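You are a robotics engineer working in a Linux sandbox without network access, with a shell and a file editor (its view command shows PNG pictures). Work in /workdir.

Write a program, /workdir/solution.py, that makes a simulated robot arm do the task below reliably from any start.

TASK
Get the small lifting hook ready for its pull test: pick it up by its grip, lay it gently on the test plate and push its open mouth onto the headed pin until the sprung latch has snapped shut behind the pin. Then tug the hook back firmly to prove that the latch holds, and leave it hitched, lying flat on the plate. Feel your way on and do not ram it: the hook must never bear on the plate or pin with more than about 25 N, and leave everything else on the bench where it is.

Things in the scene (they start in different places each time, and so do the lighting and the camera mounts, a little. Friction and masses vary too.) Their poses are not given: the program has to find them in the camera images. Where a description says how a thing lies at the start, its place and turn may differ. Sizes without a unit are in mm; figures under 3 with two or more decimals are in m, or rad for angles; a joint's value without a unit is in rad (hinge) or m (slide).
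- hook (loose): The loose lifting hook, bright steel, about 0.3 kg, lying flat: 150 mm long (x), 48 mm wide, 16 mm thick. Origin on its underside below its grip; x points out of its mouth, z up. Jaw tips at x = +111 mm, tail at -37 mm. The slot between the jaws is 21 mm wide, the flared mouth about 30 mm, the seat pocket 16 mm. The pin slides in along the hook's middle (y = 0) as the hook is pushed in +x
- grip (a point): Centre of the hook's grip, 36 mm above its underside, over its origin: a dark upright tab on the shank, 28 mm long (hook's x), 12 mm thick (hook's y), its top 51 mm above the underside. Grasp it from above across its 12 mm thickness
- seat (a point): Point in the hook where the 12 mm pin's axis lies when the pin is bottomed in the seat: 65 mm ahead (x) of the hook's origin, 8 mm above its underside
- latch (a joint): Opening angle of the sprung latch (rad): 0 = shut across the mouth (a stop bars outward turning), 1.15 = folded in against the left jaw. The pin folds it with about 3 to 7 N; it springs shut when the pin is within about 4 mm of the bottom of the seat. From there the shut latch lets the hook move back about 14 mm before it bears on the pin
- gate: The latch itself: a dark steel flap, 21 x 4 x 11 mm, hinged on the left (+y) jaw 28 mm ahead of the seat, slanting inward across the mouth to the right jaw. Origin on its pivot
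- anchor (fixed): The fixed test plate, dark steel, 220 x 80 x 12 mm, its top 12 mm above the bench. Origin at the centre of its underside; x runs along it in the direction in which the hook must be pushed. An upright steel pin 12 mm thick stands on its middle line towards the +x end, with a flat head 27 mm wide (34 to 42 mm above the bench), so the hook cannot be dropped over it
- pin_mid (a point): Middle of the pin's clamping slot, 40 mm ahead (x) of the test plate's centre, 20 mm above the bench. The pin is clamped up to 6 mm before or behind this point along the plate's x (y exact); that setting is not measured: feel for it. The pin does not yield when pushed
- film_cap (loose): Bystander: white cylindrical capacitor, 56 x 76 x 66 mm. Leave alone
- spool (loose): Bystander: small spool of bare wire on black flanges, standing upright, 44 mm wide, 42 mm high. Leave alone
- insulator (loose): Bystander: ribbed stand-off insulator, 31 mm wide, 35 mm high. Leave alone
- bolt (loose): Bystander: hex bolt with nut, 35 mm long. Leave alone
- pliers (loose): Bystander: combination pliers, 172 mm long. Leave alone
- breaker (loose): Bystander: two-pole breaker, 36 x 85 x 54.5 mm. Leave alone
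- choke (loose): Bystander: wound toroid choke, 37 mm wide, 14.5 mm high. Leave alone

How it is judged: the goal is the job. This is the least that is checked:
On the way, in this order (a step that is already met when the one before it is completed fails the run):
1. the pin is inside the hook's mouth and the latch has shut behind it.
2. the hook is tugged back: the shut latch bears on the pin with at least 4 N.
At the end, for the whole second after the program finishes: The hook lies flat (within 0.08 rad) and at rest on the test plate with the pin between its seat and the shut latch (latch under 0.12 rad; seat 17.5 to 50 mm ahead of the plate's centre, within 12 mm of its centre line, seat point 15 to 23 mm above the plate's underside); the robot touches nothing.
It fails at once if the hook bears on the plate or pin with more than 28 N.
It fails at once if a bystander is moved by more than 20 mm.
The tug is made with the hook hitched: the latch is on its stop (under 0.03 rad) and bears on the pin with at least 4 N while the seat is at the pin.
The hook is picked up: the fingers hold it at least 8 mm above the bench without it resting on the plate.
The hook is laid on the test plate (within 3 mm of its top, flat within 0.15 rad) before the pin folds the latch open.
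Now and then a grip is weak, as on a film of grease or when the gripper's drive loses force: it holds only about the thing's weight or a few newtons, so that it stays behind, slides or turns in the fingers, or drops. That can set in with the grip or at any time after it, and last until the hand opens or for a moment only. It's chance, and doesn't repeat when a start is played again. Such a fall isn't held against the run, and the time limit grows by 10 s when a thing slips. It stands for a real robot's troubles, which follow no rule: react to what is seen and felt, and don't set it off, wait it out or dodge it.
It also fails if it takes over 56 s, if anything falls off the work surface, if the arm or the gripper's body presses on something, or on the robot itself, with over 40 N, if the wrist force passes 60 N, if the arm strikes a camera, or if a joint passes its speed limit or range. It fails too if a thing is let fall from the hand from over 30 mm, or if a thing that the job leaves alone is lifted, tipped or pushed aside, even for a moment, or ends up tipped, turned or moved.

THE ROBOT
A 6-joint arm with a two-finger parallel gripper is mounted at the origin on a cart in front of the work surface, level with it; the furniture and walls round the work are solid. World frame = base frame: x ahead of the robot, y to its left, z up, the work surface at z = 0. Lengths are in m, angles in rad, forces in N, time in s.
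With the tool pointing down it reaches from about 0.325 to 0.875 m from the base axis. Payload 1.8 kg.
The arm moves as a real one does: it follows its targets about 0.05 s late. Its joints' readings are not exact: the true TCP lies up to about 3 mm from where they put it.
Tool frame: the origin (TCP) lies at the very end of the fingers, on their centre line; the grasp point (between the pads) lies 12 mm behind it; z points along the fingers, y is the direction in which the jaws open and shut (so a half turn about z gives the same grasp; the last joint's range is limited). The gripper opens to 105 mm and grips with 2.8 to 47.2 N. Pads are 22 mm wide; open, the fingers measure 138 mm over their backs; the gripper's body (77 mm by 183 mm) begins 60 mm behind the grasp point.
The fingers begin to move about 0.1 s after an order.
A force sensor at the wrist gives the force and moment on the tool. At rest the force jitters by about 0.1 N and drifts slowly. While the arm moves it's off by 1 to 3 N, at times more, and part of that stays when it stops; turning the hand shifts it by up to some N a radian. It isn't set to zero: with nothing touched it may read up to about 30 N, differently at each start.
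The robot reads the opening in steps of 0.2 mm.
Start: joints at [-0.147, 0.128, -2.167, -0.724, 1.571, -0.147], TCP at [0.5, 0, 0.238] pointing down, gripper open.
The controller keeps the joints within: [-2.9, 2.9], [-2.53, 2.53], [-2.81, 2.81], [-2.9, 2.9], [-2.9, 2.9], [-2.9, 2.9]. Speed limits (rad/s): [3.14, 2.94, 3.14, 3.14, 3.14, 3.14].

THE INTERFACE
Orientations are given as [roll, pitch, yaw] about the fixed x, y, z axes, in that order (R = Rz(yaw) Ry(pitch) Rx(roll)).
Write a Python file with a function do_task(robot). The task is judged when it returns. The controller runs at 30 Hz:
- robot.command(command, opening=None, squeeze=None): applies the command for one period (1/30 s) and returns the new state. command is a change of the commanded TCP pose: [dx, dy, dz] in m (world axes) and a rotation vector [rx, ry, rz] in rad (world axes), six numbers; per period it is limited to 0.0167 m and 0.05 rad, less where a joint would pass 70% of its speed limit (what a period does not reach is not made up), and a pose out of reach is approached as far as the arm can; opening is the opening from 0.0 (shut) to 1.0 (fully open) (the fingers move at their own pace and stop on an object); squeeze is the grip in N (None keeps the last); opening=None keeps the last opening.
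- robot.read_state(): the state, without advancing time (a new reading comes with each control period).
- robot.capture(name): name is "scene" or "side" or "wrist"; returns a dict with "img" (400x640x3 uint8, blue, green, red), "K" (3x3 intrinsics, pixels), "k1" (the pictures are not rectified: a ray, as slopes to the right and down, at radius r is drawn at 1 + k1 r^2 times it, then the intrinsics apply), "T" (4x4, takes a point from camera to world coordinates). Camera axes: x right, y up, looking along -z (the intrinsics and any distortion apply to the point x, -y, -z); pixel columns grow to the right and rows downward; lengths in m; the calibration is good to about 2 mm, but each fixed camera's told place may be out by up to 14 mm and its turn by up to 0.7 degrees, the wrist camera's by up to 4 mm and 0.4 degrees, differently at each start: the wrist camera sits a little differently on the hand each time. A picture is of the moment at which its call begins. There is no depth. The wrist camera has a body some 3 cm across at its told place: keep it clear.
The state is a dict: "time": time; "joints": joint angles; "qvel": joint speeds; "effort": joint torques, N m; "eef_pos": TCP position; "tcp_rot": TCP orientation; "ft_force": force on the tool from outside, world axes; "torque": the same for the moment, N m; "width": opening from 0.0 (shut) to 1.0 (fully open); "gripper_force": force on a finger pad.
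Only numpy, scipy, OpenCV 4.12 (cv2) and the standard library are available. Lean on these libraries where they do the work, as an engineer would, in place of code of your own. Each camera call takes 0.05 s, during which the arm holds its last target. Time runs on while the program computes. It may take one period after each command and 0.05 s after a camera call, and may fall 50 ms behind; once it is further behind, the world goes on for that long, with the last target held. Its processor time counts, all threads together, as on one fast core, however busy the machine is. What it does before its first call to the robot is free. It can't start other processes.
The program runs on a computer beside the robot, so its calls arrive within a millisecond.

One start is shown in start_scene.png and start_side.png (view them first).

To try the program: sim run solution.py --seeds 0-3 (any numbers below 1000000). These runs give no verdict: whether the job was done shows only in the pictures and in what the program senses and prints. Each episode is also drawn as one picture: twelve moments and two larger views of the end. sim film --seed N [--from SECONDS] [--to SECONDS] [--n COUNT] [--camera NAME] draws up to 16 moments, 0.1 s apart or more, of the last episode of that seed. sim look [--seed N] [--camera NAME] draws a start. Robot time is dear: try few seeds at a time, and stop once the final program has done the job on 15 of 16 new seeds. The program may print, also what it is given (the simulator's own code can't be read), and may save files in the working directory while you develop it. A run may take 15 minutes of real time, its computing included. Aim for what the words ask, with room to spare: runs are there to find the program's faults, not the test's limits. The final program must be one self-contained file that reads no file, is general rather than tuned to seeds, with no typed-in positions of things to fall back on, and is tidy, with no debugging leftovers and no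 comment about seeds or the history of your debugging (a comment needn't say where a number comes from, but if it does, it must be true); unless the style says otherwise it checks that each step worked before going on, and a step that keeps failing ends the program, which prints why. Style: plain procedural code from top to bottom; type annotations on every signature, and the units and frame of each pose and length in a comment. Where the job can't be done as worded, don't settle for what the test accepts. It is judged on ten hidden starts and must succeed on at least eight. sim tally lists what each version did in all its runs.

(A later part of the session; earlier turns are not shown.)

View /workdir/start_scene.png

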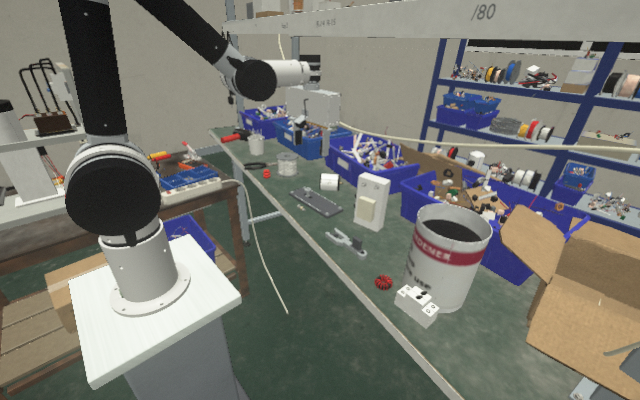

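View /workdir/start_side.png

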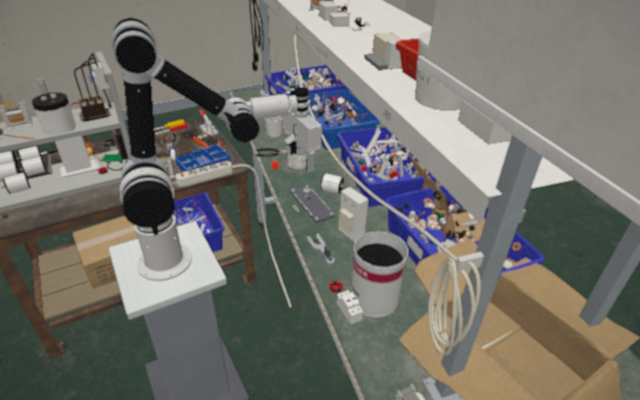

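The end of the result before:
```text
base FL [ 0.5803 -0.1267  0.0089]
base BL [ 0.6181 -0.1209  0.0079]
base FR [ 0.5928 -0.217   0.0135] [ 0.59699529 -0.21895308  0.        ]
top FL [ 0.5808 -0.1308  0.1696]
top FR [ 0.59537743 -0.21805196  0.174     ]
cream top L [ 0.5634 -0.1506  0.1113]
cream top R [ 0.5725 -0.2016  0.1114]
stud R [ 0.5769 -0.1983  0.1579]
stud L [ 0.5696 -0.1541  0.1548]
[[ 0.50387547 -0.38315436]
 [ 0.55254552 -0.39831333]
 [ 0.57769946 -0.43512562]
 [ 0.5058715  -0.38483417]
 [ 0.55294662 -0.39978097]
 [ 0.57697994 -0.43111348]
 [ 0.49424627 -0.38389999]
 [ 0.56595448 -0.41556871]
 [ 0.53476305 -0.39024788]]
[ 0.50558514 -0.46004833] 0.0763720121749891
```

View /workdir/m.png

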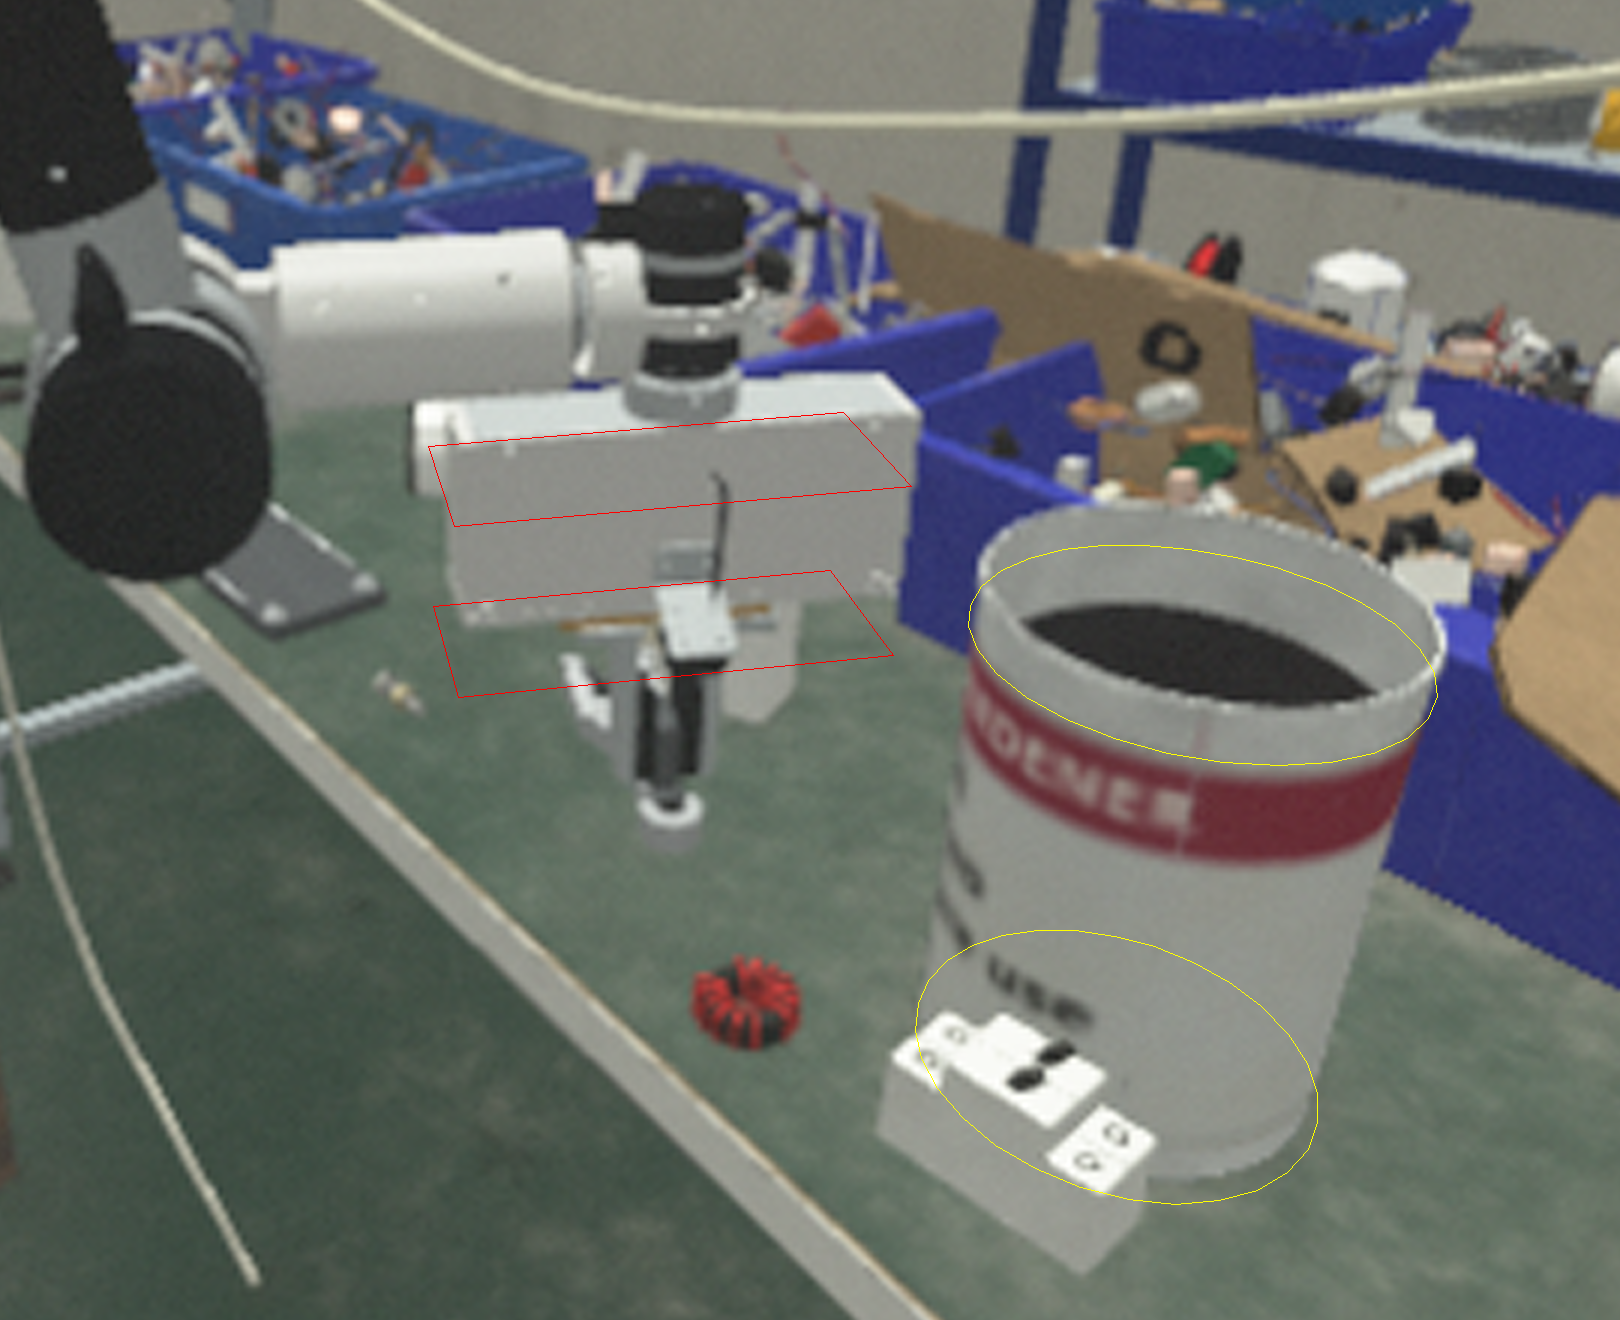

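```bash
cd /workdir; cat > head.py <<'E'
"""Hitch the lifting hook onto the test pin and prove its latch with a tug.

Lengths are in m, angles in rad, forces in N and times in s, unless marked mm or px.
A pose is a 4x4 matrix that takes points from a thing's own frame to the world frame.
The hand frame is the tool frame turned half a turn about its x axis: origin at the TCP,
z up along the fingers, x towards the wrist camera. It is level when the hand points down.
"""
from typing import Any

import cv2
import numpy as np
from scipy.optimize import least_squares
from scipy.spatial.transform import Rotation

Array = np.ndarray
Shot = dict[str, Any]  # a wrist picture with its calibration and the hand's pose
Edges = tuple[Array, Array]  # points (m) and bright-to-dark unit normals, thing's frame

# Bright top faces, as counter-clockwise outlines in mm, traced from wrist close-ups.
HOOK_OUTLINE = np.array([  # hook frame
    (19.3, -8.7), (44, -8.7), (44, -16.8), (52, -16.8), (56, -19.8), (100.5, -19.8),
    (109, -22.5), (112.4, -15.6), (100.5, -8.8), (58, -8.6), (58, 8.2), (69.3, 8.2),
    (69.3, 13.8), (100.5, 13.8), (103, 11.8), (112.7, 16.8), (109.5, 23.4), (101.5, 20.5),
    (101.5, 23.8), (56.5, 23.8), (56, 21), (49, 16.6), (44, 16.6), (44, 8.7), (19.3, 8.7)])
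HOOK_EYE = (-23.5, 0.0, 13.5)  # x, y, radius of the tail ring, mm, hook frame
PLATE_STRIPES = [np.array([(-76.5, y - 1.6), (76.5, y - 1.6), (76.5, y + 1.6), (-76.5, y + 1.6)])
                 for y in (-38.3, 38.3)]  # plate frame
PLATE_SCREWS = [(x, y, 6.8) for x in (-100.3, 100.3) for y in (-31.4, 31.4)]  # x, y, radius
PIN_HEAD = (40.0, 0.0, 13.2)  # x, y, radius with the pin mid-slot, mm, plate frame
HOOK_TOP, PLATE_TOP, PIN_TOP = 0.0155, 0.012, 0.0415  # m above each thing's underside


# ---------------------------------------------------------------- geometry

def make_pose(xyz: Any = (0, 0, 0), rpy: Any = (0, 0, 0)) -> Array:
    """Pose from a position (m) and roll, pitch, yaw (rad) in its parent frame."""
    pose = np.eye(4)
    pose[:3, :3] = Rotation.from_euler("xyz", rpy).as_matrix()
    pose[:3, 3] = xyz
    return pose


def transform(pose: Array, points: Array) -> Array:
    """Points (m) taken from the pose's own frame to its parent frame."""
    return points @ pose[:3, :3].T + pose[:3, 3]


def relative(base: Array, pose: Array) -> Array:
    """A world pose expressed in the frame of another world pose."""
    return np.linalg.inv(base) @ pose


def yaw_of(pose: Array) -> float:
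    """Heading (rad) of the pose's x axis in its parent frame."""
    return float(np.arctan2(pose[1, 0], pose[0, 0]))


def tilt_of(pose: Array) -> float:
    """Angle (rad) between the pose's z axis and that of its parent frame."""
    return float(np.arccos(min(pose[2, 2], 1.0)))


def levelled(pose: Array, z: float) -> Array:
    """The world pose laid flat at height z (m), with the same place and heading."""
    return make_pose((pose[0, 3], pose[1, 3], z), (0, 0, yaw_of(pose)))


def shifted(pose: Array, offset: Any) -> Array:
    """The world pose moved by an offset (m, world axes)."""
    return make_pose(offset) @ pose


def difference(start: Array, end: Array) -> Array:
    """Shift (m) and rotation vector (rad) from one pose to another, in the parent's axes."""
    turn = Rotation.from_matrix(end[:3, :3] @ start[:3, :3].T).as_rotvec()
    return np.r_[end[:3, 3] - start[:3, 3], turn]


def advanced(pose: Array, change: Array) -> Array:
    """The pose after a shift (m) and a rotation vector (rad), both in the parent's axes."""
    result = np.eye(4)
    result[:3, :3] = cv2.Rodrigues(change[3:])[0] @ pose[:3, :3]
    result[:3, 3] = pose[:3, 3] + change[:3]
    return result


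# ---------------------------------------------------------------- vision

def circle(x: float, y: float, radius: float) -> Array:
    """Counter-clockwise outline of a circle, in the units and frame of its arguments."""
    angles = np.linspace(0, 2 * np.pi, 20, endpoint=False)
    return np.c_[x + radius * np.cos(angles), y + radius * np.sin(angles)]


def sample_edges(outlines: list[Array], z: float, spacing: float) -> Edges:
    """Edge points about `spacing` mm apart on bright outlines (mm) at height z (m)."""
    points, normals = [], []
    for outline in outlines:
        for start, end in zip(outline, np.roll(outline, -1, axis=0)):
            side = end - start
            length = np.linalg.norm(side)
            count = max(1, round(length / spacing))
            for share in (np.arange(count) + 0.5) / count:
                points.append((*((start + share * side) / 1000), z))
                normals.append((side[1] / length, -side[0] / length, 0))
    return np.array(points), np.array(normals)


def draw_template(size: tuple[int, int], patches: list[tuple[list[Array], int]]) -> Array:
    """Top view, `size` mm long and wide about a thing's origin, of (outlines in mm, grey)."""
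    canvas = np.full(size[::-1], 90, np.uint8)
    for outlines, grey in patches:
        for outline in outlines:
            corners = np.round((outline + np.array(size) / 2 - 0.5) * 16).astype(np.int32)
            cv2.fillPoly(canvas, [corners], grey, shift=4)
    scale = 0.001 / MAP_CELL
    return cv2.resize(canvas, None, fx=scale, fy=scale, interpolation=cv2.INTER_AREA)


MAP_CELL = 0.0025  # m per px of the top views in which things are searched for
HOOK_EDGES = sample_edges([HOOK_OUTLINE], HOOK_TOP, 2.5)
PLATE_EDGES = sample_edges(PLATE_STRIPES + [circle(*s) for s in PLATE_SCREWS], PLATE_TOP, 4)
PIN_EDGES = sample_edges([circle(0, 0, PIN_HEAD[2])], PIN_TOP, 2)  # about the pin's axis
HOOK_TEMPLATE_AHEAD = 0.0375  # m, hook x of the template's centre
HOOK_TEMPLATE = draw_template((170, 70), [
    ([HOOK_OUTLINE - (37.5, 0), circle(*HOOK_EYE) - (37.5, 0)], 200),
    ([np.array([(-28, -7), (19, -7), (19, 7), (-28, 7)]) - (37.5, 0)], 90)])
PLATE_TEMPLATE = draw_template((240, 100), [
    ([np.array([(-110, -40), (110, -40), (110, 40), (-110, 40)])], 105),
    (PLATE_STRIPES + [circle(*s) for s in PLATE_SCREWS + [PIN_HEAD]], 200)])


def project(shot: Shot, points: Array) -> Array:
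    """Pixel positions of world points (m)."""
    local = (points - shot["T"][:3, 3]) @ shot["T"][:3, :3]
    slopes = local[..., :2] * (1, -1) / np.maximum(-local[..., 2:], 1e-3)
    radius2 = np.minimum((slopes ** 2).sum(axis=-1, keepdims=True), 4.0)
    return slopes * (1 + shot["k1"] * radius2) * np.diag(shot["K"])[:2] + shot["K"][:2, 2]


def brightness(shot: Shot, pixels: Array) -> Array:
    """The picture's red channel, in which steel stands out from the bench, at a pixel grid."""
    return cv2.remap(shot["red"], pixels.astype(np.float32), None, cv2.INTER_LINEAR,
                     borderMode=cv2.BORDER_REPLICATE)


def fit_edges(shot: Shot, edges: Edges, guess: Array, freedom: Array,
              reaches: tuple[int, ...]) -> tuple[Array, float]:
    """World pose that lays a thing's edges on the picture's, and the share that match.

    `freedom` is how far the guess may be out (x, y, z in m, then turns in rad, world axes).
    Each of `reaches` is one pass, which looks that many px to either side of each edge.
    """
    points, normals = edges
    change = np.zeros(6)  # from the guess, in units of `freedom`
    for reach in reaches:
        pose = advanced(guess, change * freedom)
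        pixels = project(shot, transform(pose, points))
        across = project(shot, transform(pose, points + 0.001 * normals)) - pixels
        across /= np.linalg.norm(across, axis=1, keepdims=True) + 1e-9
        offsets = np.arange(-reach - 1, reach + 1.1, 0.5)
        profiles = brightness(shot, pixels[:, None] + offsets[:, None] * across[:, None])
        fall = profiles[:, :-2] - profiles[:, 2:]
        peak = fall[:, 1:-1].argmax(axis=1) + 1
        before, top, after = (fall[np.arange(len(peak)), peak + k] for k in (-1, 0, 1))
        between = np.clip(0.5 * (after - before) / np.maximum(2 * top - before - after, 1e-3), -1, 1)
        found = pixels + (offsets[peak + 1] + 0.5 * between)[:, None] * across
        in_view = ((pixels > 2) & (pixels < np.array(shot["red"].shape[::-1]) - 3)).all(axis=1)
        seen = in_view & (top > 8)
        if seen.sum() < 0.3 * len(points):
            return guess, 0.0

        def misfit(trial: Array) -> Array:
            """Distances (px) of the edges from where they are seen, then the pull to the guess."""
            placed = project(shot, transform(advanced(guess, trial * freedom), points[seen]))
            return np.r_[((placed - found[seen]) * across[seen]).sum(axis=1), 0.3 * trial]

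        result = least_squares(misfit, change, loss="cauchy", f_scale=0.2 + 0.15 * reach,
                               max_nfev=6)
        change = result.x
    matched = (np.abs(result.fun[:-6]) < 1.0).sum()
    return advanced(guess, change * freedom), float(matched / in_view.sum())


def search(shot: Shot, template: Array, z: float, centre: Array, span: float) -> list[Array]:
    """Level world poses, best first, at which the template's centre matches the picture.

    The search covers the plane at height z (m) within `span` (m) of the world point `centre`.
    """
    axis = np.arange(-span, span, MAP_CELL)
    grid = np.dstack([*np.meshgrid(axis, axis), np.zeros((len(axis), len(axis)))])
    top_view = brightness(shot, project(shot, grid + (centre[0], centre[1], z)))
    top_view = cv2.GaussianBlur(top_view, (0, 0), 0.8)
    template = cv2.GaussianBlur(template.astype(np.float32), (0, 0), 0.8)
    middle = span / MAP_CELL
    matches = []
    for degrees in range(0, 180, 5):
        turn = cv2.getRotationMatrix2D((middle, middle), degrees, 1)
        view = cv2.warpAffine(top_view, turn, top_view.shape, borderValue=90)
        for flip, pattern in ((0, template), (180, template[::-1, ::-1].copy())):
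            _, score, _, corner = cv2.minMaxLoc(cv2.matchTemplate(view, pattern, cv2.TM_CCOEFF_NORMED))
            spot = np.array(corner) + (np.array(template.shape[::-1]) - 1) / 2
            xy = centre[:2] - span + MAP_CELL * (cv2.invertAffineTransform(turn) @ (*spot, 1))
            matches.append((score, make_pose((*xy, 0), (0, 0, np.radians(degrees + flip)))))
    return [pose for _, pose in sorted(matches, key=lambda match: -match[0])[:4]]


LYING = np.array([0.01, 0.01, 0.003, 0.003, 0.003, 0.1])  # freedom of a thing known to lie flat
LOOSE = np.array([0.01, 0.01, 0.008, 0.08, 0.08, 0.1])  # freedom of a thing that may be tilted
E
cat > t1.py <<'E'
from head import *
import pickle,time
def mk(c):
    c=dict(c);c['red']=c['img'][...,2].astype(np.float32);return c
def draw(c,edges,pose,im,f):
    for p in project(c,transform(pose,edges[0])):cv2.circle(im,tuple(((p+.5)*f-.5).round().astype(int)),1,(0,0,255),-1)
if __name__=='__main__':
  ims=[];res=[]
  for i in range(1,21):
    c=mk(pickle.load(open(f'sv/s{i}.pkl','rb'))[0]);t=time.process_time()
    cen=c['T'][:3,3]
    H=[fit_edges(c,HOOK_EDGES,g@make_pose((-HOOK_TEMPLATE_AHEAD,0,0)),LYING,(5,3,2)) for g in search(c,HOOK_TEMPLATE,HOOK_TOP,cen,0.42)]
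    P=[fit_edges(c,PLATE_EDGES,g,LYING,(5,3,2)) for g in search(c,PLATE_TEMPLATE,PLATE_TOP,cen,0.42)]
    h,hs=max(H,key=lambda a:a[1]);
    Q=[(p,s,*fit_edges(c,PIN_EDGES,p@make_pose((.04,0,0)),np.array([.01,.01,.001,.001,.001,.001]),(7,3,2))) for p,s in P]
    p,ps,q,qs=max(Q,key=lambda a:a[1]+a[3])
    print(i,'%.2f'%(time.process_time()-t),'hook',(h[:3,3]*1000).round(),round(np.degrees(yaw_of(h))),[round(a[1],2) for a in H],'plate',(p[:3,3]*1000).round(),round(np.degrees(yaw_of(p))),[(round(a[1],2),round(a[3],2)) for a in Q],(relative(p,q)[:3,3]*1000).round(1))
    im=c['img'].copy();draw(c,HOOK_EDGES,h,im,1);draw(c,PLATE_EDGES,p,im,1);draw(c,PIN_EDGES,q,im,1);ims.append(im[:220]);res.append((h,p))
  pickle.dump(res,open('sv/res.pkl','wb'))
  o,L=pickle.load(open('d/p1.pkl','rb'))
  h=make_pose((.4675,-.2534,0),(0,0,.93));p=make_pose((.525,.1305,0),(0,0,1.405))
  for i,(n,c,s) in enumerate(o):
    if n!='wrist':continue
    c=mk(c);hand=make_pose(s['eef_pos'],s['tcp_rot'])@np.diag([1,-1,-1,1.])
    if 4<=i<=20:h=hand@ih
    t=time.process_time()
    h,hs=fit_edges(c,HOOK_EDGES,h,LOOSE,(6,3,2));ih=relative(hand,h);t=time.process_time()-t
    E=lambda m:np.r_[m[:3,3]*1000,np.degrees(Rotation.from_matrix(m[:3,:3]).as_euler('xyz'))].round(1)
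    print(i,'%.3f'%t,round(hs,2),E(h),'inhand',E(ih),end=' ')
    if i>=8:
        p,ps=fit_edges(c,PLATE_EDGES,levelled(p,0),LYING,(6,3,2));q,qs=fit_edges(c,PIN_EDGES,p@make_pose((.04,0,0)),np.array([.01,.01,.001,.001,.001,.001]),(10,3,2))
        print(round(ps,2),E(p),round(qs,2),E(relative(p,q))[:2],'h in p',E(relative(p,h)),end='')
    print()
E
export OMP_NUM_THREADS=1; python3 t1.py
```

```text
1 2.48 hook [ 490. -255.   -0.] 71 [0.99, 0.99, 0.99, 0.99] plate [536. 195.  -4.] 84 [(1.0, 1.0), (1.0, 0.0), (0.27, 0.0), (0.17, 0.17)] [36.4 -0.8  8.4]
2 2.48 hook [ 450. -264.    4.] 39 [0.99, 0.99, 0.99, 0.99] plate [537. 115.  -6.] 92 [(1.0, 0.88), (1.0, 0.88), (1.0, 0.0), (0.3, 0.0)] [36.1  0.2  8.5]
3 2.14 hook [ 478. -212.    3.] 95 [0.99, 0.99, 0.99, 0.99] plate [555. 120.  -3.] 93 [(1.0, 1.0), (1.0, 1.0), (0.24, 0.0), (1.0, 0.0)] [31.   1.   7.2]
4 2.46 hook [ 443. -229.    1.] 73 [0.97, 0.97, 0.97, 0.98] plate [546. 165.  -8.] 81 [(1.0, 1.0), (1.0, 1.0), (1.0, 0.0), (0.32, 0.0)] [32.5 -0.6 13.4]
5 2.52 hook [ 457. -272.    4.] 30 [0.97, 0.97, 0.97, 0.95] plate [559.  88.  -6.] 84 [(1.0, 1.0), (1.0, 1.0), (1.0, 0.0), (0.28, 0.0)] [29.4  0.8 13.7]
6 2.54 hook [ 478. -279.    6.] 83 [0.96, 0.95, 0.95, 0.95] plate [552.  40.  -1.] 90 [(1.0, 0.93), (1.0, 0.0), (1.0, 0.93), (0.32, 0.93)] [35.3  1.1 15.7]
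7 2.55 hook [ 470. -168.    4.] 60 [0.99, 0.98, 0.99, 0.99] plate [567. 162.  -5.] 94 [(1.0, 1.0), (1.0, 0.0), (1.0, 1.0), (0.2, 0.0)] [31.2  2.3 14.7]
8 2.44 hook [ 465. -160.    6.] 55 [0.97, 0.98, 0.96, 0.97] plate [538. 118.  -5.] 91 [(1.0, 1.0), (1.0, 0.0), (0.54, 0.0), (0.0, 0.0)] [37.   0.3 14.5]
9 2.48 hook [ 475. -158.    5.] 68 [0.98, 0.98, 0.98, 0.98] plate [569. 146.  -4.] 91 [(1.0, 1.0), (1.0, 0.0), (0.54, 0.0), (0.69, 1.0)] [34.7  1.9 13.4]
10 2.69 hook [ 459. -320.   -1.] 37 [0.99, 0.99, 0.99, 0.99] plate [544.  77.  -6.] 85 [(1.0, 1.0), (1.0, 0.0), (1.0, 1.0), (1.0, 1.0)] [35.4  0.1  2.1]
11 2.65 hook [ 467. -215.    4.] 73 [0.94, 0.94, 0.94, 0.94] plate [518.  68.  -6.] 80 [(1.0, 0.97), (1.0, 0.95), (1.0, 0.0), (0.28, 0.95)] [40.2  0.1 -8.7]
12 2.61 hook [ 472. -143.    5.] 72 [0.99, 0.99, 0.99, 0.99] plate [540. 173.  -2.] 82 [(1.0, 1.0), (1.0, 1.0), (1.0, 0.0), (1.0, 0.0)] [29.2 -0.9 13.3]
13 2.63 hook [ 502. -156.    5.] 75 [0.99, 0.99, 0.99, 0.99] plate [583. 116.  -3.] 84 [(1.0, 1.0), (1.0, 1.0), (1.0, 0.0), (0.31, 1.0)] [28.7  1.5 11.9]
14 2.35 hook [ 483. -223.    0.] 92 [0.99, 0.99, 0.99, 0.99] plate [580.  34.  -3.] 83 [(1.0, 0.9), (1.0, 0.9), (0.31, 1.0), (0.0, 0.95)] [42.3  1.6  7.8]
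15 2.24 hook [ 464. -185.    6.] 72 [0.96, 0.97, 0.97, 0.97] plate [565. 133.  -2.] 93 [(1.0, 1.0), (1.0, 1.0), (0.0, 0.0), (0.26, 0.0)] [27.4  1.8 14.3]
16 2.06 hook [ 502. -146.    4.] 63 [0.97, 0.97, 0.96, 0.97] plate [544. 179.  -4.] 85 [(1.0, 1.0), (1.0, 0.0), (0.54, 0.0), (0.52, 0.0)] [31.8 -0.3 13.5]
17 2.22 hook [ 438. -269.    7.] 56 [0.99, 0.99, 0.99, 0.99] plate [557.  79.  -3.] 85 [(1.0, 1.0), (1.0, 0.0), (0.24, 0.0), (1.0, 1.0)] [33.3  0.5 10.2]
18 2.22 hook [ 452. -154.    4.] 79 [0.99, 0.99, 0.99, 0.99] plate [569. 127.  -2.] 81 [(1.0, 1.0), (1.0, 0.0), (0.56, 0.0), (0.27, 0.0)] [40.9  0.5  8.2]
19 2.66 hook [ 479. -168.    3.] 64 [0.99, 0.99, 0.99, 0.99] plate [556.  88.  -4.] 81 [(1.0, 1.0), (1.0, 1.0), (1.0, 0.0), (0.24, 0.0)] [34.   0.2  9.8]
20 2.07 hook [ 485. -304.    2.] 75 [0.98, 0.98, 0.98, 0.98] plate [531.  91.  -3.] 88 [(1.0, 0.9), (1.0, 0.9), (0.27, 0.0), (0.28, 0.97)] [34.6 -0.1  8.8]
0 0.035 0.99 [ 467.3 -250.9    3.5    1.7   -0.6   52.5] inhand [  26.2 -220.9 -197.6    1.7   -0.6   52.5] 
1 0.045 0.95 [ 4.704e+02 -2.551e+02  1.400e+00 -2.600e+00  4.000e-01  5.250e+01] inhand [   0.4   -3.  -129.5   -2.6    0.4   -0.6] 
2 0.039 0.89 [ 470.7 -255.2    2.3   -2.5    1.1   52.5] inhand [  0.5  -3.4 -67.5  -2.5   1.1  -0.7] 
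3 0.042 0.85 [ 470.7 -255.1    2.5   -1.     1.3   52.4] inhand [  0.6  -3.9 -21.3  -1.2   1.3  -0.8] 
4 0.035 0.86 [ 469.6 -254.2    3.9   -1.9    1.9   52.7] inhand [  0.7  -1.5 -21.1  -1.9   1.8  -0.4] 
5 0.048 0.86 [ 470.3 -254.1   36.3   -1.7    1.9   52.8] inhand [  0.5  -1.6 -21.   -1.6   1.9  -0.4] 
7 0.042 0.84 [469.7 -79.3  34.7  -2.1   1.8  80.1] inhand [  0.7  -1.6 -21.1  -2.1   1.8  -0.4] 
8 0.049 0.85 [511.4  36.8  34.9  -1.9   1.9  80.2] inhand [  0.7  -1.6 -21.1  -1.8   1.9  -0.4] 1.0 [ 5.290e+02  1.285e+02 -1.100e+00  1.000e-01  4.000e-01  8.040e+01] 0.0 [40.  0.] h in p [-93.7   2.2  35.3  -2.    1.5  -0.2]
9 0.082 0.86 [512.3  35.9  14.8  -2.    1.7  80.1] inhand [  0.7  -1.6 -21.1  -1.8   1.7  -0.4] 0.98 [ 5.292e+02  1.286e+02 -7.000e-01  2.000e-01  5.000e-01  8.040e+01] 0.0 [40. -0.] h in p [-94.3   1.1  14.8  -2.2   1.2  -0.2]
10 0.081 0.85 [512.3  35.9  14.9  -1.9   1.8  80.1] inhand [  0.7  -1.5 -21.   -1.7   1.8  -0.3] 0.98 [ 5.292e+02  1.286e+02 -7.000e-01  2.000e-01  5.000e-01  8.040e+01] 0.0 [40.  0.] h in p [-94.4   1.2  14.8  -2.1   1.3  -0.2]
11 0.078 0.85 [514.   47.6  14.9  -2.2   1.9  80.1] inhand [  0.   -1.7 -21.   -2.1   1.9  -0.4] 0.93 [ 5.291e+02  1.284e+02 -6.000e-01  2.000e-01  3.000e-01  8.030e+01] 1.0 [43.8  0.2] h in p [-82.3   1.4  15.   -2.4   1.6  -0.3]
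12 0.080 0.82 [515.3  60.2  15.   -1.9   1.9  80.1] inhand [  0.   -1.7 -21.   -1.9   1.9  -0.4] 0.89 [ 5.290e+02  1.285e+02 -3.000e-01  1.000e+00  3.000e-01  8.040e+01] 0.83 [43.4  1.1] h in p [-69.7   2.3  14.9  -2.9   1.6  -0.2]
13 0.073 0.8 [517.7  72.5  15.1  -1.5   1.6  80.1] inhand [  0.   -1.7 -21.   -1.5   1.6  -0.4] 0.85 [ 5.289e+02  1.279e+02 -5.000e-01  1.000e-01  2.000e-01  8.040e+01] 0.7 [44.6  0.5] h in p [-56.5   1.8  15.5  -1.5   1.5  -0.2]
14 0.076 0.79 [519.4  84.7  14.9  -1.2   1.8  80.2] inhand [  0.   -1.4 -21.1  -1.2   1.7  -0.3] 0.84 [ 5.288e+02  1.280e+02 -2.000e-01  6.000e-01  2.000e-01  8.040e+01] 0.68 [44.9  1.1] h in p [-44.3   2.2  14.9  -1.8   1.5  -0.1]
15 0.079 0.78 [521.6  97.4  14.9  -1.2   1.7  80.3] inhand [  0.   -1.4 -21.1  -1.2   1.8  -0.3] 0.81 [ 5.288e+02  1.283e+02 -2.000e-01  6.000e-01  1.000e-01  8.040e+01] 0.65 [44.3  1. ] h in p [-31.8   2.1  15.   -1.8   1.6  -0.2]
16 0.076 0.75 [ 5.231e+02  1.088e+02  1.280e+01  1.600e+00 -4.000e-01  8.020e+01] inhand [  0.6  -0.8 -23.3   1.6  -0.6  -0.3] 0.81 [5.288e+02 1.282e+02 0.000e+00 1.000e-01 1.000e-01 8.040e+01] 0.42 [45.7 -1.6] h in p [-20.1   2.4  12.7   1.4  -0.5  -0.2]
17 0.079 0.76 [ 5.231e+02  1.089e+02  1.310e+01  1.900e+00 -1.000e-01  8.020e+01] inhand [  0.7  -0.7 -22.9   2.   -0.2  -0.2] 0.81 [5.288e+02 1.282e+02 0.000e+00 1.000e-01 1.000e-01 8.040e+01] 0.42 [45.6 -1.6] h in p [-20.    2.4  13.1   1.8  -0.1  -0.2]
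18 0.073 0.79 [521.2  95.3  14.3  -0.8   1.2  80.4] inhand [  2.   -1.4 -20.8  -0.8   1.4  -0.2] 0.83 [ 5.288e+02  1.284e+02 -1.000e-01  9.000e-01  2.000e-01  8.040e+01] 0.7 [44.6  1. ] h in p [-34.    2.2  14.2  -1.7   1.   -0. ]
19 0.080 0.78 [521.3  95.2  14.4  -1.1   1.3  80.3] inhand [  2.   -1.5 -20.8  -1.1   1.5  -0. ] 0.83 [ 5.288e+02  1.284e+02 -1.000e-01  7.000e-01  2.000e-01  8.040e+01] 0.68 [44.6  0.9] h in p [-34.    2.   14.4  -1.9   1.1  -0.1]
20 0.072 0.78 [521.5  95.4  14.8  -1.5   1.6  80. ] inhand [ -0.7  -2.4 -20.7  -1.5   1.6  -0.5] 0.77 [5.288e+02 1.283e+02 1.000e-01 5.000e-01 5.000e-01 8.030e+01] 0.68 [44.4  0.7] h in p [-33.8   1.9  14.3  -2.    1.1  -0.4]
21 0.069 0.85 [ 5.211e+02  9.540e+01  1.260e+01 -1.400e+00 -2.000e-01  8.010e+01] inhand [ -1.   -1.5 -93.7  -1.4  -0.2  -0.4] 0.96 [ 5.283e+02  1.281e+02 -9.000e-01  2.000e-01  2.000e-01  8.040e+01] 0.72 [44.5  0.6] h in p [-33.5   1.6  13.3  -1.6  -0.5  -0.2]
```

```bash
cd /workdir; python3 - <<'E'
s=open('head.py').read()
a=s.index('def draw_template');
s=s[:a]+'''def draw_templates(bright: list[Array], extent: Array) -> list[Array]:
    """Zero-mean top views of bright outlines within an extent (all mm), one per SEARCH_TURNS."""
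    fine = 4  # drawn at this many times the resolution, then averaged down
    half = int(np.linalg.norm(extent, axis=1).max() / 1000 / MAP_CELL) + 1
    size = 2 * half + 1
    templates = []
    for turn in SEARCH_TURNS:
        to_pixels = make_pose(rpy=(0, 0, turn))[:2, :2].T * fine / 1000 / MAP_CELL
        layers = []
        for outlines in (bright, [extent]):
            canvas = np.zeros((size * fine, size * fine), np.float32)
            for outline in outlines:
                corners = outline @ to_pixels + (size * fine - 1) / 2
                cv2.fillPoly(canvas, [np.round(corners).astype(np.int32)], 1.0)
            layers.append(cv2.resize(canvas, (size, size), interpolation=cv2.INTER_AREA))
        templates.append(layers[0] - layers[1] * layers[0].sum() / layers[1].sum())
    return templates


def rectangle(x0: float, x1: float, y0: float, y1: float) -> Array:
    """Counter-clockwise outline of a rectangle, in the units and frame of its arguments."""
    return np.array([(x0, y0), (x1, y0), (x1, y1), (x0, y1)])


MAP_CELL = 0.003  # m per px of the top views in which things are searched for
SEARCH_TURNS = np.radians(np.arange(0, 360, 5))
HOOK_EDGES = sample_edges([HOOK_OUTLINE], HOOK_TOP, 2.5)
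PLATE_EDGES = sample_edges(PLATE_STRIPES + [circle(*s) for s in PLATE_SCREWS], PLATE_TOP, 4)
PIN_EDGES = sample_edges([circle(0, 0, PIN_HEAD[2])], PIN_TOP, 2)  # about the pin's axis
HOOK_TEMPLATES = draw_templates([HOOK_OUTLINE], rectangle(5, 120, -31, 32))
PLATE_TEMPLATES = draw_templates(PLATE_STRIPES + [circle(*s) for s in PLATE_SCREWS + [PIN_HEAD]],
                                 rectangle(-115, 115, -48, 48))


'''+s[s.index('def project'):s.index('def fit_edges')]+'''def find_edges(shot: Shot, pixels: Array, across: Array, reach: int) -> tuple[Array, Array]:
    """Offset (px) and strength of the steepest fall in brightness along each line `across`."""
    offsets = np.arange(-reach - 1, reach + 1.1, 0.5)
    profiles = brightness(shot, pixels[:, None] + offsets[:, None] * across[:, None])
    fall = profiles[:, :-2] - profiles[:, 2:]
    peak = fall[:, 1:-1].argmax(axis=1) + 1
    before, top, after = (fall[np.arange(len(peak)), peak + k] for k in (-1, 0, 1))
    between = 0.5 * (after - before) / np.maximum(2 * top - before - after, 1e-3)
    return offsets[peak + 1] + 0.5 * np.clip(between, -1, 1), top


def fit_edges(shot: Shot, edges: Edges, guess: Array, freedom: Array,
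              reaches: tuple[int, ...] = (6, 3, 2)) -> tuple[Array, float]:
    """World pose that lays a thing's edges on the picture's, and the share of them that match.

    `freedom` is how far the guess may be out (x, y, z in m, then turns in rad, world axes).
    Each of `reaches` is one pass, which looks that many px to either side of each edge.
    A seventh unknown takes up the swelling of bright areas by blur.
    """
    points, normals = edges
    unknowns = np.zeros(7)  # the change from the guess in units of `freedom`, the swelling in px
    for reach in reaches:
        pose = advanced(guess, unknowns[:6] * freedom)
        pixels = project(shot, transform(pose, points))
        across = project(shot, transform(pose, points + 0.001 * normals)) - pixels
        across /= np.linalg.norm(across, axis=1, keepdims=True) + 1e-9
        offsets, strength = find_edges(shot, pixels, across, reach)
        in_view = ((pixels > 2) & (pixels < np.array(shot["red"].shape[::-1]) - 3)).all(axis=1)
        seen = in_view & (strength > 8)
        if seen.sum() < 0.3 * len(points):
            return guess, 0.0
        nudged = np.array([transform(advanced(pose, 0.01 * step), points) for step in np.diag(freedom)])
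        slopes = np.c_[((project(shot, nudged) - pixels) * across).sum(axis=2).T / 0.01,
                       np.ones(len(points))][seen]
        matrix = np.vstack([slopes, np.tile(0.3 * np.eye(7), (PRIOR_ROWS, 1))])
        wanted = np.r_[offsets[seen] + slopes[:, :6] @ unknowns[:6], np.zeros(7 * PRIOR_ROWS)]
        result = least_squares(lambda x: matrix @ x - wanted, unknowns, lambda x: matrix,
                               loss="cauchy", f_scale=0.2 + 0.15 * reach, max_nfev=6)
        unknowns = result.x
    matched = (np.abs(result.fun[:seen.sum()]) < 1.0).sum()
    return advanced(guess, unknowns[:6] * freedom), float(matched / in_view.sum())


def search(shot: Shot, templates: list[Array], z: float) -> list[Array]:
    """The few level world poses at which a thing's top, at height z (m), best fits the picture."""
    camera = shot["T"][:3, 3]
    span = 1.1 * (camera[2] - z)
    axis = np.arange(-span, span, MAP_CELL)
    grid = np.dstack(np.meshgrid(camera[0] + axis, camera[1] + axis, [z]))
    pixels = project(shot, grid)
    in_view = ((pixels > 0) & (pixels < shot["red"].shape[::-1])).all(axis=2)
    left, top, width, height = cv2.boundingRect(in_view.astype(np.uint8))
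    window = np.s_[top:top + height, left:left + width]
    ridges = cv2.morphologyEx(brightness(shot, pixels[window]), cv2.MORPH_TOPHAT, np.ones((11, 11)))
    ridges = cv2.GaussianBlur(np.clip(ridges - 10, 0, 50) * in_view[window], (0, 0), 0.7)
    matches = []
    for turn, template in zip(SEARCH_TURNS, templates):
        _, score, _, (column, row) = cv2.minMaxLoc(cv2.filter2D(ridges, -1, template,
                                                                borderType=cv2.BORDER_CONSTANT))
        matches.append((score, (*grid[window][row, column, :2], 0), (0, 0, turn)))
    return [make_pose(xyz, rpy) for _, xyz, rpy in sorted(matches, reverse=True)[:5]]


PRIOR_ROWS = 8
LYING = np.array([0.01, 0.01, 0.002, 0.002, 0.002, 0.1])  # freedom of a thing known to lie flat
LOOSE = np.array([0.01, 0.01, 0.01, 0.1, 0.1, 0.1])  # freedom of a thing that may be tilted
PINNED = np.array([0.01, 0.002, 1e-4, 1e-4, 1e-4, 1e-4])
'''
open('head.py','w').write(s)
t=open('t1.py').read()
t=t.replace("g@make_pose((-HOOK_TEMPLATE_AHEAD,0,0))","g").replace("HOOK_TEMPLATE,HOOK_TOP,cen,0.42","HOOK_TEMPLATES,HOOK_TOP").replace("PLATE_TEMPLATE,PLATE_TOP,cen,0.42","PLATE_TEMPLATES,PLATE_TOP").replace("np.array([.01,.01,.001,.001,.001,.001])","np.array([.01,.01,1e-4,1e-4,1e-4,1e-4])").replace("import pickle,time","import pickle,time\nnp.set_printoptions(suppress=True,linewidth=200);cv2.setNumThreads(1)")
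t=t.replace("  pickle.dump(res","  c=mk([x[1] for x in pickle.load(open('d/p1.pkl','rb'))[0]][0]);p,_=fit_edges(c,PLATE_EDGES,search(c,PLATE_TEMPLATES,PLATE_TOP)[0],LYING);print('seed0 pin',relative(p,fit_edges(c,PIN_EDGES,p@make_pose((.04,0,0)),np.array([.01,.01,1e-4,1e-4,1e-4,1e-4]),(7,3,2))[0])[:3,3])\n  pickle.dump(res")
open('t1.py','w').write(t)
E
export OMP_NUM_THREADS=1; python3 t1.py
cat > t2.py <<'E'
from head import *
import pickle
res=pickle.load(open('sv/res.pkl','rb'))
box=np.array([(.580,-.127),(.596,-.219),(.635,-.213),(.619,-.120)],np.float32)
cream=np.array([(.563,-.150),(.572,-.203),(.6,-.2),(.6,-.146)],np.float32)
stud=np.array([(.569,-.150),(.577,-.203),(.6,-.2),(.6,-.146)],np.float32)
tin=circle(.505,-.46,.077).astype(np.float32)
for i,(h,p) in enumerate(res):
  o=[]
  for pose in (levelled(h,0),levelled(p@make_pose((-.092,0,0)),0)):
   for t in(.0385,.02):
    pts=np.array([(a*t,b*.0915,0) for a in np.linspace(-1,1,9) for b in np.linspace(-1,1,21)])
    P=transform(pose,pts)
    o.append([round(1000*min(-cv2.pointPolygonTest(ob*1000,(float(x*1000),float(y*1000)),True)/1000 for x,y,_ in P)) for ob in(box,stud,cream,tin)])
  print(i+1,*o)
E
python3 t2.py
```

```text
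1 1.59 hook [ 490. -255.   -1.] 71 [0.99, 0.99, 0.99, 0.99, 0.99] plate [536. 195.  -3.] 84 [(1.0, 1.0), (0.36, 0.0), (1.0, 0.0), (0.34, 0.3), (0.4, 0.0)] [42.3 -0.3 -0. ]
2 1.61 hook [ 449. -266.    0.] 39 [0.99, 0.99, 0.99, 0.99, 0.99] plate [537. 115.  -5.] 92 [(1.0, 0.85), (1.0, 0.88), (1.0, 0.0), (0.35, 0.0), (0.37, 0.0)] [40.1 -0.   0. ]
3 1.45 hook [ 478. -213.    0.] 95 [0.99, 0.99, 0.99, 0.99, 0.99] plate [555. 120.  -2.] 93 [(1.0, 1.0), (1.0, 1.0), (0.24, 0.0), (0.36, 0.35), (0.0, 0.0)] [34.2  0.2  0. ]
4 1.59 hook [ 442. -231.   -2.] 73 [0.98, 0.98, 0.98, 0.97, 0.98] plate [546. 165.  -8.] 81 [(1.0, 1.0), (1.0, 0.0), (0.56, 0.0), (0.31, 0.0), (0.0, 0.0)] [40.8 -0.  -0. ]
5 1.39 hook [ 457. -275.   -1.] 30 [0.98, 0.98, 0.98, 0.98, 0.98] plate [559.  88.  -6.] 84 [(1.0, 1.0), (1.0, 1.0), (1.0, 0.0), (0.38, 0.23), (0.32, 1.0)] [34.8  0.2  0. ]
6 1.47 hook [ 477. -283.    0.] 83 [0.99, 0.99, 0.99, 0.99, 0.99] plate [552.  40.  -1.] 90 [(1.0, 0.93), (1.0, 0.0), (0.42, 0.0), (1.0, 0.93), (0.27, 0.97)] [39.4  0.1  0. ]
7 1.37 hook [ 469. -170.   -1.] 60 [0.99, 0.99, 0.99, 0.99, 0.99] plate [567. 162.  -4.] 94 [(1.0, 1.0), (0.56, 0.0), (0.4, 0.35), (1.0, 0.0), (0.44, 0.78)] [40.2  0.2 -0. ]
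8 1.45 hook [ 464. -162.   -0.] 55 [0.99, 0.99, 0.99, 0.99, 0.99] plate [538. 118.  -4.] 91 [(1.0, 1.0), (1.0, 0.0), (0.55, 0.0), (0.36, 0.3), (0.29, 1.0)] [44.4  0.  -0. ]
9 1.44 hook [ 475. -159.   -0.] 68 [0.99, 0.99, 0.99, 0.99, 0.99] plate [569. 146.  -3.] 91 [(1.0, 1.0), (1.0, 0.0), (0.24, 0.0), (0.53, 0.0), (0.36, 0.12)] [42.4  0.4 -0. ]
10 1.43 hook [ 458. -321.   -3.] 37 [0.99, 0.99, 0.99, 0.99, 0.99] plate [544.  77.  -5.] 85 [(1.0, 1.0), (1.0, 0.0), (0.37, 0.0), (1.0, 1.0), (0.24, 0.0)] [35.5  0.   0. ]
11 1.44 hook [ 466. -216.   -0.] 73 [0.94, 0.93, 0.94, 0.94, 0.94] plate [518.  68.  -6.] 80 [(1.0, 0.95), (1.0, 0.0), (1.0, 0.95), (0.34, 0.47), (0.12, 0.93)] [37.2 -0.6  0. ]
12 1.42 hook [ 471. -144.    0.] 72 [0.99, 0.99, 0.99, 0.99, 0.99] plate [540. 172.  -1.] 82 [(1.0, 1.0), (1.0, 1.0), (0.22, 0.2), (0.15, 0.0), (1.0, 0.0)] [37.5 -0.1  0. ]
13 1.37 hook [ 502. -157.   -0.] 75 [0.99, 0.99, 0.99, 0.99, 0.99] plate [583. 116.  -3.] 84 [(1.0, 1.0), (1.0, 1.0), (1.0, 0.0), (0.26, 0.0), (0.34, 0.0)] [34.6  0.3  0. ]
14 1.31 hook [ 482. -224.   -1.] 92 [0.99, 0.99, 0.99, 0.99, 0.99] plate [580.  34.  -3.] 82 [(1.0, 0.9), (1.0, 0.9), (0.35, 0.0), (0.32, 0.93), (0.4, 0.0)] [43.7  0.5 -0. ]
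15 0.78 hook [ 463. -187.    0.] 72 [0.99, 0.99, 0.99, 0.98, 0.99] plate [565. 133.  -2.] 93 [(1.0, 1.0), (1.0, 1.0), (0.28, 0.0), (1.0, 0.0), (0.31, 0.0)] [34.7  0.1  0. ]
16 0.99 hook [ 502. -147.   -1.] 63 [0.99, 0.99, 0.99, 0.99, 0.99] plate [544. 179.  -3.] 85 [(1.0, 1.0), (1.0, 0.0), (0.29, 0.0), (0.54, 0.0), (0.53, 0.0)] [40.9 -0.1 -0. ]
17 1.19 hook [ 438. -273.    1.] 56 [0.99, 0.99, 0.99, 0.99, 0.99] plate [557.  79.  -2.] 85 [(1.0, 1.0), (1.0, 0.0), (1.0, 1.0), (0.69, 1.0), (0.27, 0.0)] [36.8  0.   0. ]
18 0.77 hook [ 452. -155.    1.] 79 [0.99, 0.99, 0.99, 0.99, 0.99] plate [569. 127.  -2.] 81 [(1.0, 1.0), (1.0, 0.0), (0.54, 0.0), (0.37, 0.42), (0.11, 0.0)] [45.3  0.1 -0. ]
19 0.84 hook [ 479. -169.   -1.] 64 [0.99, 0.99, 0.99, 0.99, 0.99] plate [556.  88.  -4.] 81 [(1.0, 1.0), (1.0, 0.0), (1.0, 1.0), (0.34, 0.47), (0.26, 0.0)] [37.6  0.1  0. ]
20 0.84 hook [ 485. -306.   -0.] 75 [0.99, 0.98, 0.99, 0.99, 0.97] plate [531.  91.  -3.] 88 [(1.0, 0.95), (1.0, 0.95), (0.25, 0.0), (0.36, 0.0), (0.29, 0.95)] [38.   0.1  0. ]
seed0 pin [ 0.04309553 -0.00013847 -0.00000459]
0 0.011 0.99 [ 467.1 -252.4    0.9    1.7   -0.6   52.6] inhand [  26.1 -222.4 -200.2    1.7   -0.6   52.6] 
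1 0.012 0.97 [ 469.5 -254.5   -0.8    1.4   -0.5   52.5] inhand [   0.4   -2.  -131.8    1.4   -0.5   -0.7] 
2 0.016 0.95 [ 470.  -254.7   -0.4    1.9   -0.7   52.6] inhand [  0.5  -2.4 -70.3   1.8  -0.7  -0.6] 
3 0.017 0.9 [ 470.4 -255.     0.3    1.2   -0.    52.5] inhand [  0.6  -3.5 -23.5   1.1  -0.1  -0.7] 
4 0.017 0.86 [ 469.4 -254.2    2.5   -0.7    1.1   52.8] inhand [  0.6  -1.4 -22.5  -0.6   1.1  -0.3] 
5 0.015 0.87 [ 470.2 -254.1   35.    -1.     1.2   52.9] inhand [  0.4  -1.5 -22.4  -0.9   1.2  -0.3] 
7 0.016 0.84 [469.7 -79.4  33.4  -1.3   1.1  80.3] inhand [  0.6  -1.6 -22.4  -1.3   1.1  -0.3] 
8 0.015 0.86 [511.3  36.7  33.9  -1.4   1.3  80.3] inhand [  0.6  -1.6 -22.1  -1.4   1.3  -0.3] 1.0 [529.  128.4  -0.9   0.    0.   80.4] 0.0 [40.  0.] h in p [-93.4   2.1  34.7  -1.4   1.3  -0.1]
9 0.012 0.88 [512.1  35.8  13.7  -1.    1.2  80.2] inhand [  0.6  -1.4 -22.2  -0.8   1.2  -0.3] 0.97 [529.1 128.3  -0.6   0.    0.1  80.4] 0.0 [40. -0.] h in p [-94.1   1.3  14.2  -1.    1.2  -0.2]
10 0.012 0.88 [512.1  35.8  13.7  -0.7   1.2  80.2] inhand [  0.6  -1.3 -22.2  -0.5   1.2  -0.3] 0.97 [529.1 128.4  -0.6   0.    0.1  80.4] 0.0 [40.  0.] h in p [-94.1   1.4  14.2  -0.7   1.1  -0.2]
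11 0.018 0.86 [513.9  47.5  13.7  -1.4   1.2  80.2] inhand [ -0.1  -1.6 -22.2  -1.3   1.2  -0.3] 0.92 [529.1 128.2  -0.6   0.    0.   80.4] 1.0 [44.4  0. ] h in p [-82.1   1.5  14.3  -1.4   1.2  -0.2]
12 0.014 0.84 [515.2  60.1  13.8  -0.8   1.3  80.2] inhand [ -0.1  -1.5 -22.2  -0.9   1.3  -0.3] 0.89 [529.  128.   -0.6   0.    0.   80.4] 0.87 [44.8  0.1] h in p [-69.2   2.3  14.3  -0.9   1.3  -0.2]
13 0.014 0.82 [517.7  72.5  14.4  -1.3   1.3  80.2] inhand [ -0.   -1.7 -21.7  -1.3   1.3  -0.4] 0.84 [528.9 127.8  -0.6   0.    0.   80.4] 0.7 [45.1  0.2] h in p [-56.4   1.8  15.   -1.3   1.3  -0.2]
14 0.013 0.8 [519.2  84.7  13.9  -0.1   1.3  80.3] inhand [ -0.1  -1.2 -22.1  -0.1   1.2  -0.3] 0.81 [528.8 127.7  -0.4   0.    0.   80.4] 0.62 [45.1  0.2] h in p [-44.1   2.3  14.2  -0.2   1.2  -0.1]
15 0.016 0.79 [521.4  97.3  13.8   0.1   1.1  80.3] inhand [ -0.   -1.2 -22.2   0.1   1.1  -0.2] 0.8 [528.9 128.3  -0.4   0.    0.   80.4] 0.53 [44.5  0.4] h in p [-31.8   2.2  14.2   0.1   1.1  -0.1]
16 0.015 0.76 [523.2 108.7  12.2   1.5  -0.4  80.3] inhand [  0.6  -0.9 -23.8   1.6  -0.5  -0.2] 0.8 [528.8 128.2  -0.1   0.    0.   80.4] 0.42 [45.1 -2.2] h in p [-20.1   2.3  12.3   1.5  -0.4  -0.1]
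17 0.013 0.75 [523.1 108.8  12.3   2.2  -0.3  80.2] inhand [  0.6  -0.7 -23.8   2.2  -0.4  -0.1] 0.79 [528.8 128.2  -0.1   0.    0.   80.4] 0.42 [45.2 -2.2] h in p [-20.1   2.4  12.3   2.2  -0.3  -0.1]
18 0.015 0.8 [521.1  95.3  13.4   0.4   0.7  80.4] inhand [  2.   -1.2 -21.8   0.4   0.9  -0.1] 0.8 [528.9 128.3  -0.3   0.    0.   80.4] 0.65 [44.8  1. ] h in p [-33.9   2.2  13.6   0.4   0.7   0. ]
19 0.013 0.8 [521.3  95.2  13.9  -0.9   1.1  80.3] inhand [  2.   -1.4 -21.3  -0.9   1.3  -0. ] 0.8 [528.9 128.4  -0.3   0.    0.   80.4] 0.72 [44.8  1. ] h in p [-33.9   2.   14.2  -0.9   1.   -0.1]
20 0.014 0.78 [521.4  95.4  14.2  -0.9   1.3  80. ] inhand [ -0.8  -2.3 -21.3  -1.    1.3  -0.5] 0.75 [528.8 128.1  -0.    0.    0.1  80.4] 0.7 [45.1  0.9] h in p [-33.5   1.9  14.2  -0.9   1.2  -0.4]
21 0.015 0.86 [521.1  95.3  12.7  -1.3   0.2  80.1] inhand [ -1.1  -1.5 -93.6  -1.3   0.2  -0.4] 0.96 [528.3 128.   -0.8   0.    0.   80.4] 0.72 [44.7  1. ] h in p [-33.5   1.6  13.5  -1.3   0.2  -0.3]
1 [30, 39, 37, 74] [48, 57, 56, 92] [175, 202, 202, 447] [194, 220, 220, 466]
2 [106, 101, 97, 26] [124, 119, 115, 35] [107, 132, 132, 366] [125, 151, 151, 385]
3 [21, 6, 0, 133] [22, 7, 2, 152] [112, 137, 137, 369] [130, 155, 155, 388]
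4 [54, 40, 35, 90] [63, 54, 50, 109] [142, 169, 169, 418] [161, 188, 188, 436]
5 [110, 102, 98, 17] [129, 120, 116, 21] [70, 98, 98, 344] [89, 117, 117, 362]
6 [43, 52, 52, 58] [60, 71, 70, 76] [30, 56, 56, 293] [49, 75, 75, 311]
7 [22, 6, 1, 137] [33, 18, 12, 154] [154, 179, 179, 410] [173, 198, 198, 428]
8 [28, 13, 8, 137] [42, 26, 21, 154] [109, 135, 135, 370] [128, 153, 153, 388]
9 [11, -4, -9, 158] [21, 6, 0, 176] [137, 162, 162, 397] [155, 181, 181, 416]
10 [133, 128, 124, -28] [151, 146, 142, -22] [59, 87, 87, 331] [78, 105, 105, 350]
11 [28, 12, 7, 108] [36, 27, 24, 126] [49, 71, 71, 316] [66, 89, 89, 334]
12 [11, 6, 0, 178] [20, 5, -1, 197] [151, 177, 177, 425] [169, 196, 196, 443]
13 [-17, -12, -16, 176] [-9, -14, -16, 195] [100, 128, 128, 374] [118, 146, 146, 392]
14 [17, 1, -4, 122] [19, 3, -2, 140] [17, 45, 45, 292] [35, 63, 63, 311]
15 [27, 11, 6, 134] [35, 20, 14, 152] [125, 150, 150, 382] [144, 169, 169, 401]
16 [-16, -13, -16, 168] [-5, -13, -16, 186] [161, 188, 188, 433] [179, 207, 207, 451]
17 [94, 97, 94, 29] [113, 115, 112, 43] [62, 90, 90, 334] [81, 108, 108, 352]
18 [32, 23, 17, 176] [38, 24, 18, 194] [106, 135, 135, 384] [125, 153, 153, 402]
19 [10, -5, -10, 143] [21, 6, 0, 161] [64, 93, 93, 342] [83, 111, 111, 361]
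20 [75, 85, 84, 28] [93, 104, 102, 46] [77, 104, 104, 344] [95, 122, 122, 363]
```

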